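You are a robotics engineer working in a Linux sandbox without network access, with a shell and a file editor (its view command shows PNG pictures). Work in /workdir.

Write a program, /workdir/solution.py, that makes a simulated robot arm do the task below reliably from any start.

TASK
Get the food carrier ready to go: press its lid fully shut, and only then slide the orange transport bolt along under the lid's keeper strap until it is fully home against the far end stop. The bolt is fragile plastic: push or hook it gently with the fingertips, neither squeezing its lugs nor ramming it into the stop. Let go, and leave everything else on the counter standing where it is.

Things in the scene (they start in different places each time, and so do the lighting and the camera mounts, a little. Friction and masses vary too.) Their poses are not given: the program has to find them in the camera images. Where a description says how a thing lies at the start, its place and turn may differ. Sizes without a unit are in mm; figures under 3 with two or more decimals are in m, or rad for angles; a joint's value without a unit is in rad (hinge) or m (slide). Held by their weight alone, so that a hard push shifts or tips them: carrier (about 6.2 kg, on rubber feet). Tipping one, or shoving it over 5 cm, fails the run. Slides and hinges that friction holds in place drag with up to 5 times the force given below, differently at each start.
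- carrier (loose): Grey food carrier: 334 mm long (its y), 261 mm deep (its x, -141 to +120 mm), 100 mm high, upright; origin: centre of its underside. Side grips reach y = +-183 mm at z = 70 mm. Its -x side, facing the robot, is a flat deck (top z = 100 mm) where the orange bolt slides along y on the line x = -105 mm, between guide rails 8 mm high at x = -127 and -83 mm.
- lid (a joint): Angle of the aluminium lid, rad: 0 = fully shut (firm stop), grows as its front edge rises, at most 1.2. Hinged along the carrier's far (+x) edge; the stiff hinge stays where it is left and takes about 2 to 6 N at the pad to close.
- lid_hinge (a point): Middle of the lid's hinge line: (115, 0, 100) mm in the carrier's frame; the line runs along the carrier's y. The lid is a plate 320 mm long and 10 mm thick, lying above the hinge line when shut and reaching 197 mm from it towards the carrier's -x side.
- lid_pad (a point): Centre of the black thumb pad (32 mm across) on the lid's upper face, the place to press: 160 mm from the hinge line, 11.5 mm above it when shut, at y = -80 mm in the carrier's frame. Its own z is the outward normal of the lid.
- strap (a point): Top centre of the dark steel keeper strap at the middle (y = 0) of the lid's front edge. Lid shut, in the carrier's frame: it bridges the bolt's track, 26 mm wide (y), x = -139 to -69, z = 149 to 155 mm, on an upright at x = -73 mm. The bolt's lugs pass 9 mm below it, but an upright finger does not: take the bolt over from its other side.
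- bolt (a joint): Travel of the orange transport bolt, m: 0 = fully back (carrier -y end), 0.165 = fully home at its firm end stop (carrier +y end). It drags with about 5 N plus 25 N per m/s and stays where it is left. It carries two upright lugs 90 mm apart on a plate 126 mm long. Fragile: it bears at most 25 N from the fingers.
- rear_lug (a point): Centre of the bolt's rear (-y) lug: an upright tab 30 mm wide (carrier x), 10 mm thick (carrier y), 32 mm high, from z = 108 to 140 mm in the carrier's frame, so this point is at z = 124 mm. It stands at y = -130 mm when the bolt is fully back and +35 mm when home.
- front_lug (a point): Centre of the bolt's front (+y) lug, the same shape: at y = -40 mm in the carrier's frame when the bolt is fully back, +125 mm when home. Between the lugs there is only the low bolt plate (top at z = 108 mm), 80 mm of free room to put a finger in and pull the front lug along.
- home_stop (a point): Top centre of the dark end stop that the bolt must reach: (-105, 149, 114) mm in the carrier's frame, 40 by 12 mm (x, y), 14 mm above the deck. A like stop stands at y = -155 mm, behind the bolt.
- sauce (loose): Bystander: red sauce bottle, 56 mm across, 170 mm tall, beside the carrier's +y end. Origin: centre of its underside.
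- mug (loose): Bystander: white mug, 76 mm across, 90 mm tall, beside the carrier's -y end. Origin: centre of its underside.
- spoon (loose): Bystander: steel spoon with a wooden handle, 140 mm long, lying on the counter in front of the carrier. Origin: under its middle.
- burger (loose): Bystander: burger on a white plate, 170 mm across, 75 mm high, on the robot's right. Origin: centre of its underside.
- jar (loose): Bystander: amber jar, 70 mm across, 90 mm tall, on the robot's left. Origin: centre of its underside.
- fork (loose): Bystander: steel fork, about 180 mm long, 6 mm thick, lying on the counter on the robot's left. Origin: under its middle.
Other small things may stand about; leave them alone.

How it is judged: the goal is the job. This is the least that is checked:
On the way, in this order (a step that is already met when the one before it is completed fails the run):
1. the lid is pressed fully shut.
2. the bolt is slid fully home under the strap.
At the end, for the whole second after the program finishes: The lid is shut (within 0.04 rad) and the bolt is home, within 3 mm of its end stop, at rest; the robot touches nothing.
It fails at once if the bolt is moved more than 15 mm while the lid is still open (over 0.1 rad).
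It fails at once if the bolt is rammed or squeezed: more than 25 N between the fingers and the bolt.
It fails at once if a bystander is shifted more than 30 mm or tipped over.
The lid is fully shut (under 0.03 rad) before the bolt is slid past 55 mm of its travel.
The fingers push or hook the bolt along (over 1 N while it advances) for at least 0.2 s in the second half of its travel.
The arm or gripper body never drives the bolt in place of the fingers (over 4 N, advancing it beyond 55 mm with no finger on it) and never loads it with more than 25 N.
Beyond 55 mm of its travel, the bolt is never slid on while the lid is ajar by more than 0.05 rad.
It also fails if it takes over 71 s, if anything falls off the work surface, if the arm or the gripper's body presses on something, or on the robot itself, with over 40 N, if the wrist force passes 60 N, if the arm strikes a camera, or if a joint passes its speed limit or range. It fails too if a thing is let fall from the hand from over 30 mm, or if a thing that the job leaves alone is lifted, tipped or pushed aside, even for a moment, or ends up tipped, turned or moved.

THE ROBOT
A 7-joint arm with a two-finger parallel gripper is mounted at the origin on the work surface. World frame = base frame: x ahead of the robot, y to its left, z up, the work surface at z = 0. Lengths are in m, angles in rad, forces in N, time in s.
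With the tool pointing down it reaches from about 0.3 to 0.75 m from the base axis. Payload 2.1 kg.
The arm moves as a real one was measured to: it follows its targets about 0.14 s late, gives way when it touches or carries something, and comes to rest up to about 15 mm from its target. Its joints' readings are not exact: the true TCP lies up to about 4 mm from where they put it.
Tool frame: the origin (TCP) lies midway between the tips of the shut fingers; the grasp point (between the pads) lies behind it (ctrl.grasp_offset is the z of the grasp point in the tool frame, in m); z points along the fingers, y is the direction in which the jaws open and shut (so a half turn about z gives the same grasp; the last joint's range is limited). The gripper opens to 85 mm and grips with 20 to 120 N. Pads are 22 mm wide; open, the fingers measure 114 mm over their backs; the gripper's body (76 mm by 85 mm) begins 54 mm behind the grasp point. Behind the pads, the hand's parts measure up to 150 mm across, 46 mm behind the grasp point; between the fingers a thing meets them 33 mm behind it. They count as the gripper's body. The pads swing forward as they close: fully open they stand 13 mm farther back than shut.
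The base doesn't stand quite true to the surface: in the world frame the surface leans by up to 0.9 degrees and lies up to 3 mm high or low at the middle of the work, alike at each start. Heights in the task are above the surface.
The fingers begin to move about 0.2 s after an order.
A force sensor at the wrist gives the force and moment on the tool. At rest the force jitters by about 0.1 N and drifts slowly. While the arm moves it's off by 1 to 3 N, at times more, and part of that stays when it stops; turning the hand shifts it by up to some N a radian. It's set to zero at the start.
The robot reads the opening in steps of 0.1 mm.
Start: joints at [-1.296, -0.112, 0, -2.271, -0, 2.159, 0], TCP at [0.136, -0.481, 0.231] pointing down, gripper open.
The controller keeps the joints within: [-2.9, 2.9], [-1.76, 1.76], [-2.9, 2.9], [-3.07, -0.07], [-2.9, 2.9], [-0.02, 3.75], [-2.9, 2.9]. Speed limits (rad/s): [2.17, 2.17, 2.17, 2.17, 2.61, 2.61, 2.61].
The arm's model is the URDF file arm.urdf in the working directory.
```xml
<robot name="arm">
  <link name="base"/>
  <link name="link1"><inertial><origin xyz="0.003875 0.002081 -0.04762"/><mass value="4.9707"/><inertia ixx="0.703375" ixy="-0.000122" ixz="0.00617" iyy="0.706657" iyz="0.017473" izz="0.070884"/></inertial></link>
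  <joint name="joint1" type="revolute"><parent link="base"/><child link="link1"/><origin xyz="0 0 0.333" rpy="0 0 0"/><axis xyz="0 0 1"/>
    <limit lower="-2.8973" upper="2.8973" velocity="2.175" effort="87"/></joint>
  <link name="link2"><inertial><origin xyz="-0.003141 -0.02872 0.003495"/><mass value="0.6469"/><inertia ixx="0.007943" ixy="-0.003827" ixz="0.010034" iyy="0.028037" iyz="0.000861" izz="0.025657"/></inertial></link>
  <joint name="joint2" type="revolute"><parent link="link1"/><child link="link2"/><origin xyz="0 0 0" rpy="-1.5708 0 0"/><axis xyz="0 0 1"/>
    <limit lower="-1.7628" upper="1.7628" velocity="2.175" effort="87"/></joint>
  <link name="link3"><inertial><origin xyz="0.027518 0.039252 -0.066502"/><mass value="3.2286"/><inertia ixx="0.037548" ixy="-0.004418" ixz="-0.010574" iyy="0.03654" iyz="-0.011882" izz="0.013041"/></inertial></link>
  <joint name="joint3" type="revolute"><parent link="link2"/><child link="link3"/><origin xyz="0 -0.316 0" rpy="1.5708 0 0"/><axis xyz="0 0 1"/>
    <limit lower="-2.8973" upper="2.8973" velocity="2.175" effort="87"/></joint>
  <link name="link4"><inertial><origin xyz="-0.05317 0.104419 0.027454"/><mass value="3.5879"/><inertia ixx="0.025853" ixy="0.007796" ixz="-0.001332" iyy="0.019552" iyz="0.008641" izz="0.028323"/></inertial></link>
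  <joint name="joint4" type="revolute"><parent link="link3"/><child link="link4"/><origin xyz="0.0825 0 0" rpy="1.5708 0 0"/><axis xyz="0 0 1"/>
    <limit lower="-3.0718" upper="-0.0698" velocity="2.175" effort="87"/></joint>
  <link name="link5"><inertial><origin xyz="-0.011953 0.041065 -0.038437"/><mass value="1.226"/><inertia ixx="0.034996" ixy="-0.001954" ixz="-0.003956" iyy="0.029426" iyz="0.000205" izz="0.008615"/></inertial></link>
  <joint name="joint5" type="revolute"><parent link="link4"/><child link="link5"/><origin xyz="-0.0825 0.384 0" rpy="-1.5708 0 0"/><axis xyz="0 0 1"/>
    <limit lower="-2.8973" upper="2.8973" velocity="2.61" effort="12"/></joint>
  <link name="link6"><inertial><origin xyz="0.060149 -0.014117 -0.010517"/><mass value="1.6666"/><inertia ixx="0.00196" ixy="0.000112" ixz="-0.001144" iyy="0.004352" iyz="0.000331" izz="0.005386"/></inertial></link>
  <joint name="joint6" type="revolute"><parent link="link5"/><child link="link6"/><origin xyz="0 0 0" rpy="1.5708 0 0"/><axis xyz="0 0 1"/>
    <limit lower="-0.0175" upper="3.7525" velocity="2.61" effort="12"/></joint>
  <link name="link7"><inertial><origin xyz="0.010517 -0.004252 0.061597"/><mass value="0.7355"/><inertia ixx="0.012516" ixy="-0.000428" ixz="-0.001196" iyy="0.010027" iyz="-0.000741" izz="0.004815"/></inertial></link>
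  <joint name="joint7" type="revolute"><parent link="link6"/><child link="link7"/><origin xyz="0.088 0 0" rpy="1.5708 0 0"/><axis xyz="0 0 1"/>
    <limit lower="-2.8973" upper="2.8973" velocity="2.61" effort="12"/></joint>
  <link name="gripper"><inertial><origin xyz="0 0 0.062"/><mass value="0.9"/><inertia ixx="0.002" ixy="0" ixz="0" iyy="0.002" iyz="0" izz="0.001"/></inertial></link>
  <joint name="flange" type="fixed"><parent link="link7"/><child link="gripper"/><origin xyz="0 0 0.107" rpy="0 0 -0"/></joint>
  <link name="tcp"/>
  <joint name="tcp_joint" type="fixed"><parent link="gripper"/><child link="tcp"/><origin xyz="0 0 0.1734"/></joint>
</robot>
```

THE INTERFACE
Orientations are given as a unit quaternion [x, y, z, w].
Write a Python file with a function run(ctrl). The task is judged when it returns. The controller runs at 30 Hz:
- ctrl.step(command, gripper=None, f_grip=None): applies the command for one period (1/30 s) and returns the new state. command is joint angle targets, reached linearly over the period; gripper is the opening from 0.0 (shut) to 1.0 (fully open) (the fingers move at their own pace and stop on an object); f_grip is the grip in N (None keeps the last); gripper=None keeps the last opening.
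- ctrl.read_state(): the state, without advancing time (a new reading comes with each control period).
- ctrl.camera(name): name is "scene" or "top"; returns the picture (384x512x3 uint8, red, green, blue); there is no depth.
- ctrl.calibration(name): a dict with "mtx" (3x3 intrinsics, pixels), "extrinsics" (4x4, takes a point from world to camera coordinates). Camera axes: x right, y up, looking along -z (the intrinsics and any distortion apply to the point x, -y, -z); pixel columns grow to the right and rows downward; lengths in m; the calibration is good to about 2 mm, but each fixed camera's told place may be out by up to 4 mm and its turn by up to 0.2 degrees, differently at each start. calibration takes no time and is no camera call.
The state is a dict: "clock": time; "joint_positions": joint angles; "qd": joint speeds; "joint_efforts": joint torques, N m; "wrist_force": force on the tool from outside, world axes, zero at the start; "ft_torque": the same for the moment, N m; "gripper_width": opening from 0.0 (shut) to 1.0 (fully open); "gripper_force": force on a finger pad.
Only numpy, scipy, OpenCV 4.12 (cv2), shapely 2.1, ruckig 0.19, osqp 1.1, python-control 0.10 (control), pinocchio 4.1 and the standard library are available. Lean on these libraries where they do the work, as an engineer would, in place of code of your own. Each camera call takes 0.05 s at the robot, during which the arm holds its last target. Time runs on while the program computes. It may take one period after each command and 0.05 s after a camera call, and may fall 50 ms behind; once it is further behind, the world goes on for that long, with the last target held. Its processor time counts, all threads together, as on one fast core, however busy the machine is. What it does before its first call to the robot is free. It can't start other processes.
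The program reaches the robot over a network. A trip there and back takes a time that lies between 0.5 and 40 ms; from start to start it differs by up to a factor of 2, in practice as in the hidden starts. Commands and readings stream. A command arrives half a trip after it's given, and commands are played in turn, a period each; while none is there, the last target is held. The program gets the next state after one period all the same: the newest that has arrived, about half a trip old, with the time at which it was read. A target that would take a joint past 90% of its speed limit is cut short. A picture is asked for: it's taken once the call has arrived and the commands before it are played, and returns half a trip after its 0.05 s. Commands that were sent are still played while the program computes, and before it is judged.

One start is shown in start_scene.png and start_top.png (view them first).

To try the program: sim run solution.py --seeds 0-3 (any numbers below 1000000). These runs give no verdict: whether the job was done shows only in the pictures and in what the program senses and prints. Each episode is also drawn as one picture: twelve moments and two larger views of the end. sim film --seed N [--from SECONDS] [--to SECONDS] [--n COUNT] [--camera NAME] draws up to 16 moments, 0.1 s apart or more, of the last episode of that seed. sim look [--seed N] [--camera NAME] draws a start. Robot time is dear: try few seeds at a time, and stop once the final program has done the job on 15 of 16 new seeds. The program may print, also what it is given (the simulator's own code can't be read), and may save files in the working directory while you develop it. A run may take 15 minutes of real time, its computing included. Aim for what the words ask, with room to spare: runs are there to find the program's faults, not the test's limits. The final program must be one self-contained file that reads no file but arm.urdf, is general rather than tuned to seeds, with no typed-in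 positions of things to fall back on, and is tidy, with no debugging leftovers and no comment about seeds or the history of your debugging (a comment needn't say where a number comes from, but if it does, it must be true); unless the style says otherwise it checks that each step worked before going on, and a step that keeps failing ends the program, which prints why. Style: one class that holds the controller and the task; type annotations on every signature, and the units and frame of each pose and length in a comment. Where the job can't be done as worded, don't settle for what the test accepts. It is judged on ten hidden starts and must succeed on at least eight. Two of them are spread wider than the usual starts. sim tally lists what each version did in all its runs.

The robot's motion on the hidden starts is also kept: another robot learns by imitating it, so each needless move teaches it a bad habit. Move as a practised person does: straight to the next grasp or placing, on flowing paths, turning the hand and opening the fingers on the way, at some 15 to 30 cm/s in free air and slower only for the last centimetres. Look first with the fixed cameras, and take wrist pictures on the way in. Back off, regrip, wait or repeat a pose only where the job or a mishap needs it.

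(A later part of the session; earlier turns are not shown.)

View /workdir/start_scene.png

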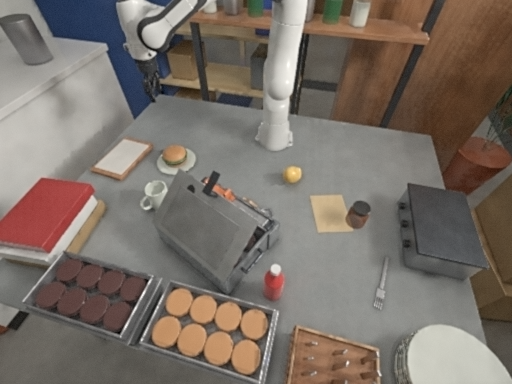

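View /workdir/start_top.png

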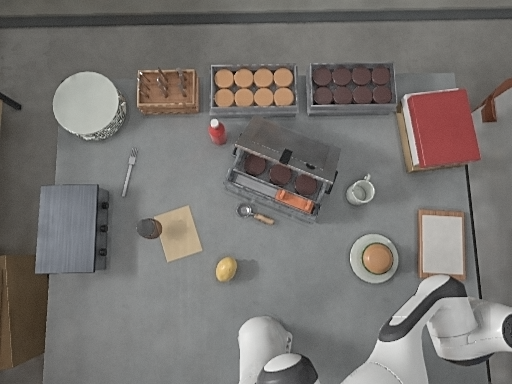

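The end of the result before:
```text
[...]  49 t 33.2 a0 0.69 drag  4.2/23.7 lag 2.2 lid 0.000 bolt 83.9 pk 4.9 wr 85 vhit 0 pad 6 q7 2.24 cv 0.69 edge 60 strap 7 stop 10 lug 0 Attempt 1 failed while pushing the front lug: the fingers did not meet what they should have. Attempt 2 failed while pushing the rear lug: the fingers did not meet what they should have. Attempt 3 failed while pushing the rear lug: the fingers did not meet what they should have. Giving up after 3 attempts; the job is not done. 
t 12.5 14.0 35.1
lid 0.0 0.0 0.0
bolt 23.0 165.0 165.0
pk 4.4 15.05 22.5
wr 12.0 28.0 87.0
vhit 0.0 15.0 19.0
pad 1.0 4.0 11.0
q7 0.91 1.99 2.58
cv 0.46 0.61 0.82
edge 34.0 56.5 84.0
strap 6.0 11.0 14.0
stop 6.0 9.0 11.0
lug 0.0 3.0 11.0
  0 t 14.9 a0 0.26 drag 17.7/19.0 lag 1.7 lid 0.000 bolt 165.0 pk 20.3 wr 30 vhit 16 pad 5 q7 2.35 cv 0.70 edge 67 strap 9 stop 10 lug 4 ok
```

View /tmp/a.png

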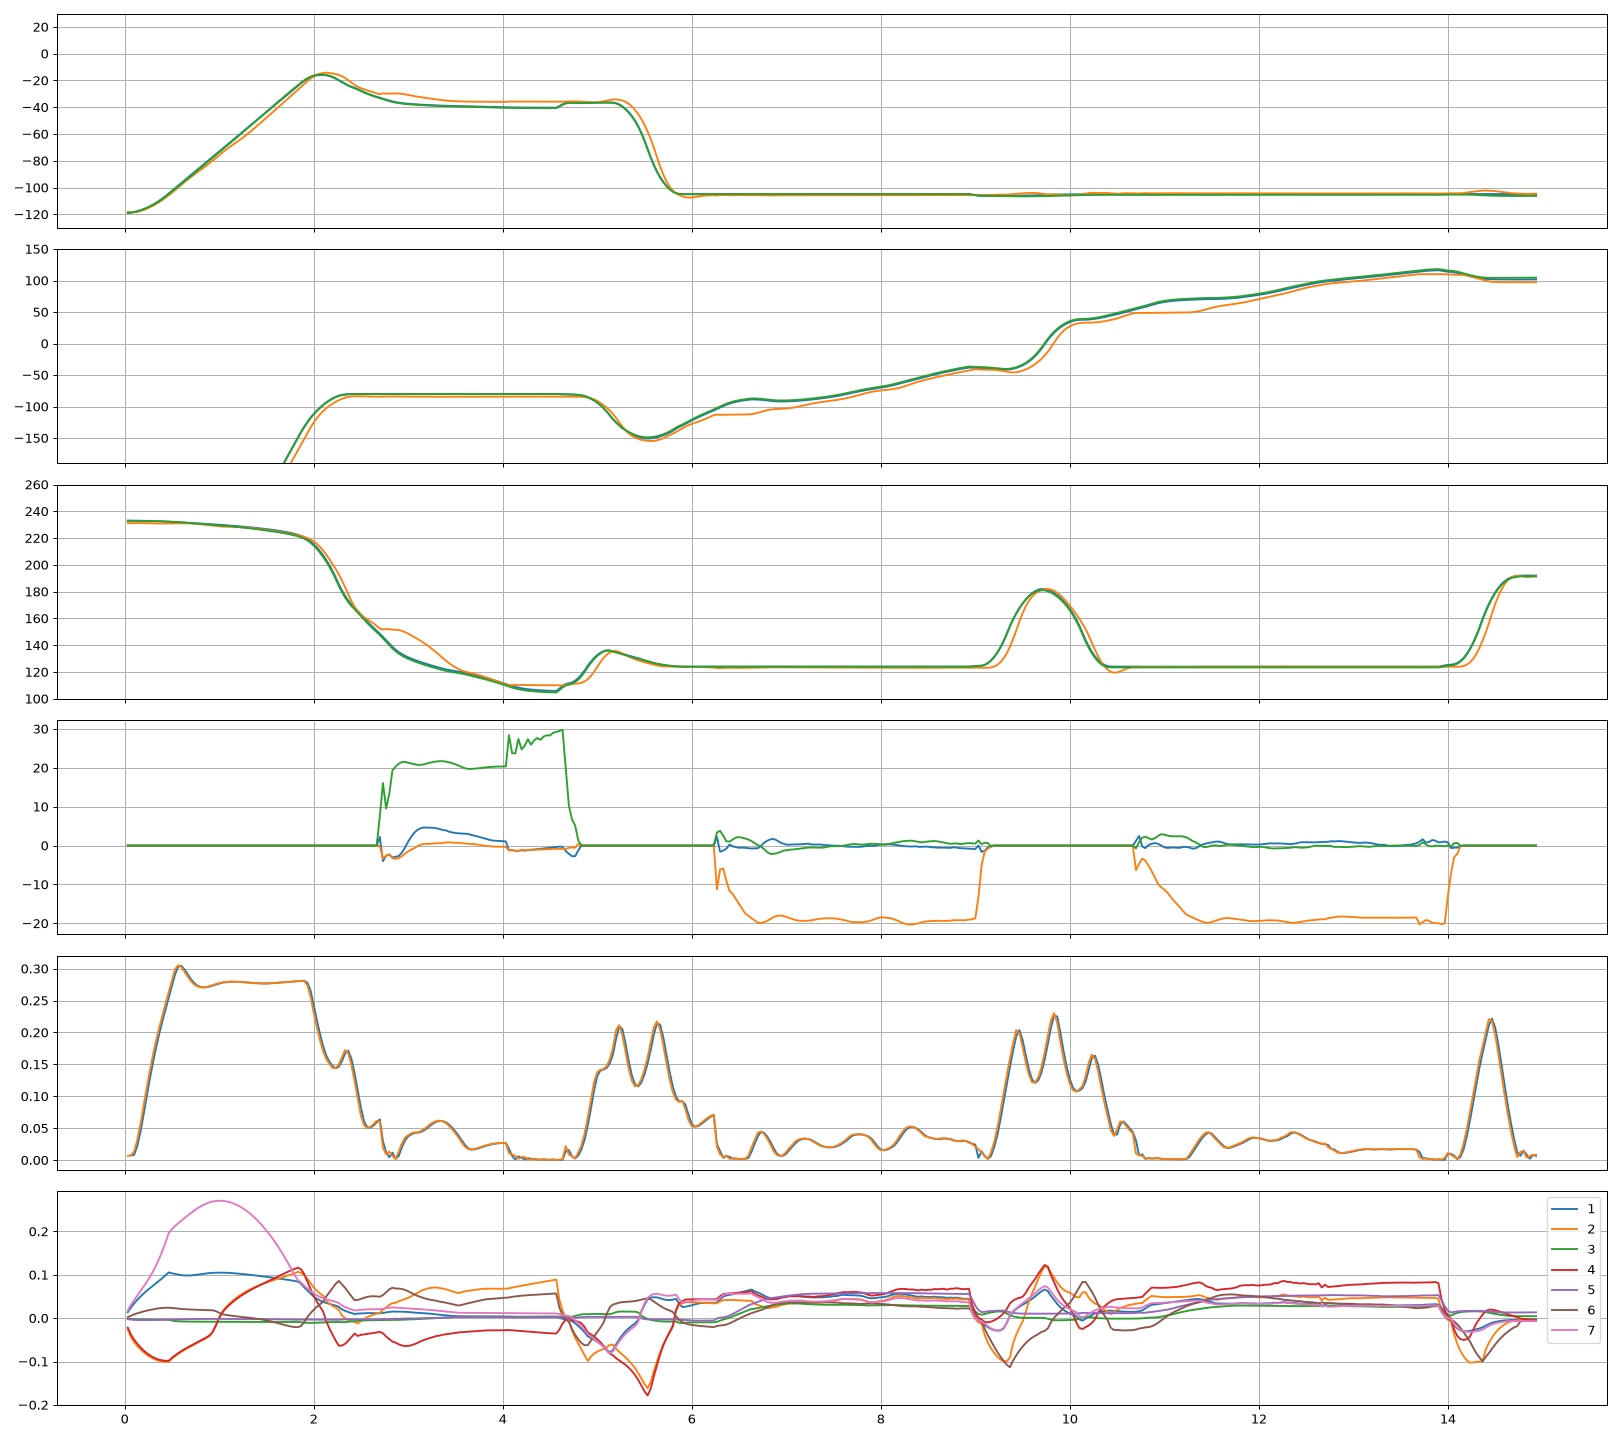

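```bash
cd /workdir; export OMP_NUM_THREADS=1; python dev/model.py 29 29; python - <<'E'
import pickle,numpy as np
np.set_printoptions(precision=1,suppress=True)
L=pickle.load(open('/tmp/log.pkl','rb'))[0]
for l in L[150:215:2]: print(round(l['clock'],2),l['tip']*1e3,l['F'])
for l in L:
    if np.linalg.norm(l['F'])>30: print('big',round(l['clock'],2),l['tip']*1e3,l['F'])
E
```

```text
 29 t 33.4 a0 0.44 drag  4.3/13.0 lag 1.1 lid 0.000 bolt 28.8 pk 5.0 wr 86 vhit 0 pad 4 q7 2.08 cv 0.61 edge 56 strap 13 stop 9 lug 11 Attempt 1 failed while pushing the front lug: the fingers did not meet what they should have. Attempt 2 failed while pushing the rear lug: the fingers did not meet what they should have. Attempt 3 failed while pushing the rear lug: the fingers did not meet what they should have. Giving up after 3 attempts; the job is not done. 
5.03 [-35.  -84.8 118.7] [0. 0. 0.]
5.1 [-34.7 -90.2 125.4] [0. 0. 0.]
5.17 [-34.3 -98.9 130.9] [0. 0. 0.]
5.23 [ -34.  -111.   134.1] [0. 0. 0.]
5.3 [ -33.8 -126.5  134.4] [0. 0. 0.]
5.37 [ -35.4 -143.2  132.9] [0. 0. 0.]
5.43 [ -38.9 -156.4  131.5] [0. 0. 0.]
5.5 [ -42.9 -165.   130.3] [0. 0. 0.]
5.57 [ -48.2 -170.   128.8] [0. 0. 0.]
5.63 [ -55.4 -172.5  127.4] [0. 0. 0.]
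5.7 [ -65.  -173.4  126. ] [0. 0. 0.]
5.77 [ -77.5 -172.6  124.7] [0. 0. 0.]
5.83 [ -90.2 -170.1  123.9] [0. 0. 0.]
5.9 [ -99.4 -166.7  123.7] [0. 0. 0.]
5.97 [-104.6 -162.7  123.7] [0. 0. 0.]
6.03 [-106.9 -157.1  123.8] [0. 0. 0.]
6.1 [-106.9 -150.8  123.7] [0. 0. 0.]
6.17 [-106.3 -146.3  123.6] [0. 0. 0.]
6.23 [-105.8 -142.6  123.5] [0. 0. 0.]
6.3 [-105.5 -139.4  123.5] [-1.1 -6.1  0.3]
6.37 [-105.5 -137.5  123.3] [-1.5 -5.7  1.6]
6.43 [-105.4 -134.7  123.3] [-1.3 -7.2  1. ]
6.5 [-105.2 -129.9  123.2] [-0.5 -8.5  0.2]
6.57 [-104.8 -124.   123.1] [0. 0. 0.]
6.63 [-104.2 -117.1  123.1] [0. 0. 0.]
6.7 [-103.7 -109.4  123. ] [0. 0. 0.]
6.77 [-103.3 -101.4  123. ] [0. 0. 0.]
6.83 [-103.1  -93.9  123. ] [0. 0. 0.]
6.9 [-103.  -87.  123.] [0. 0. 0.]
6.97 [-103.   -80.7  123. ] [0. 0. 0.]
7.03 [-103.1  -74.7  123. ] [0. 0. 0.]
7.1 [-103.3  -68.6  123. ] [0. 0. 0.]
7.17 [-103.6  -62.6  123. ] [0. 0. 0.]
```

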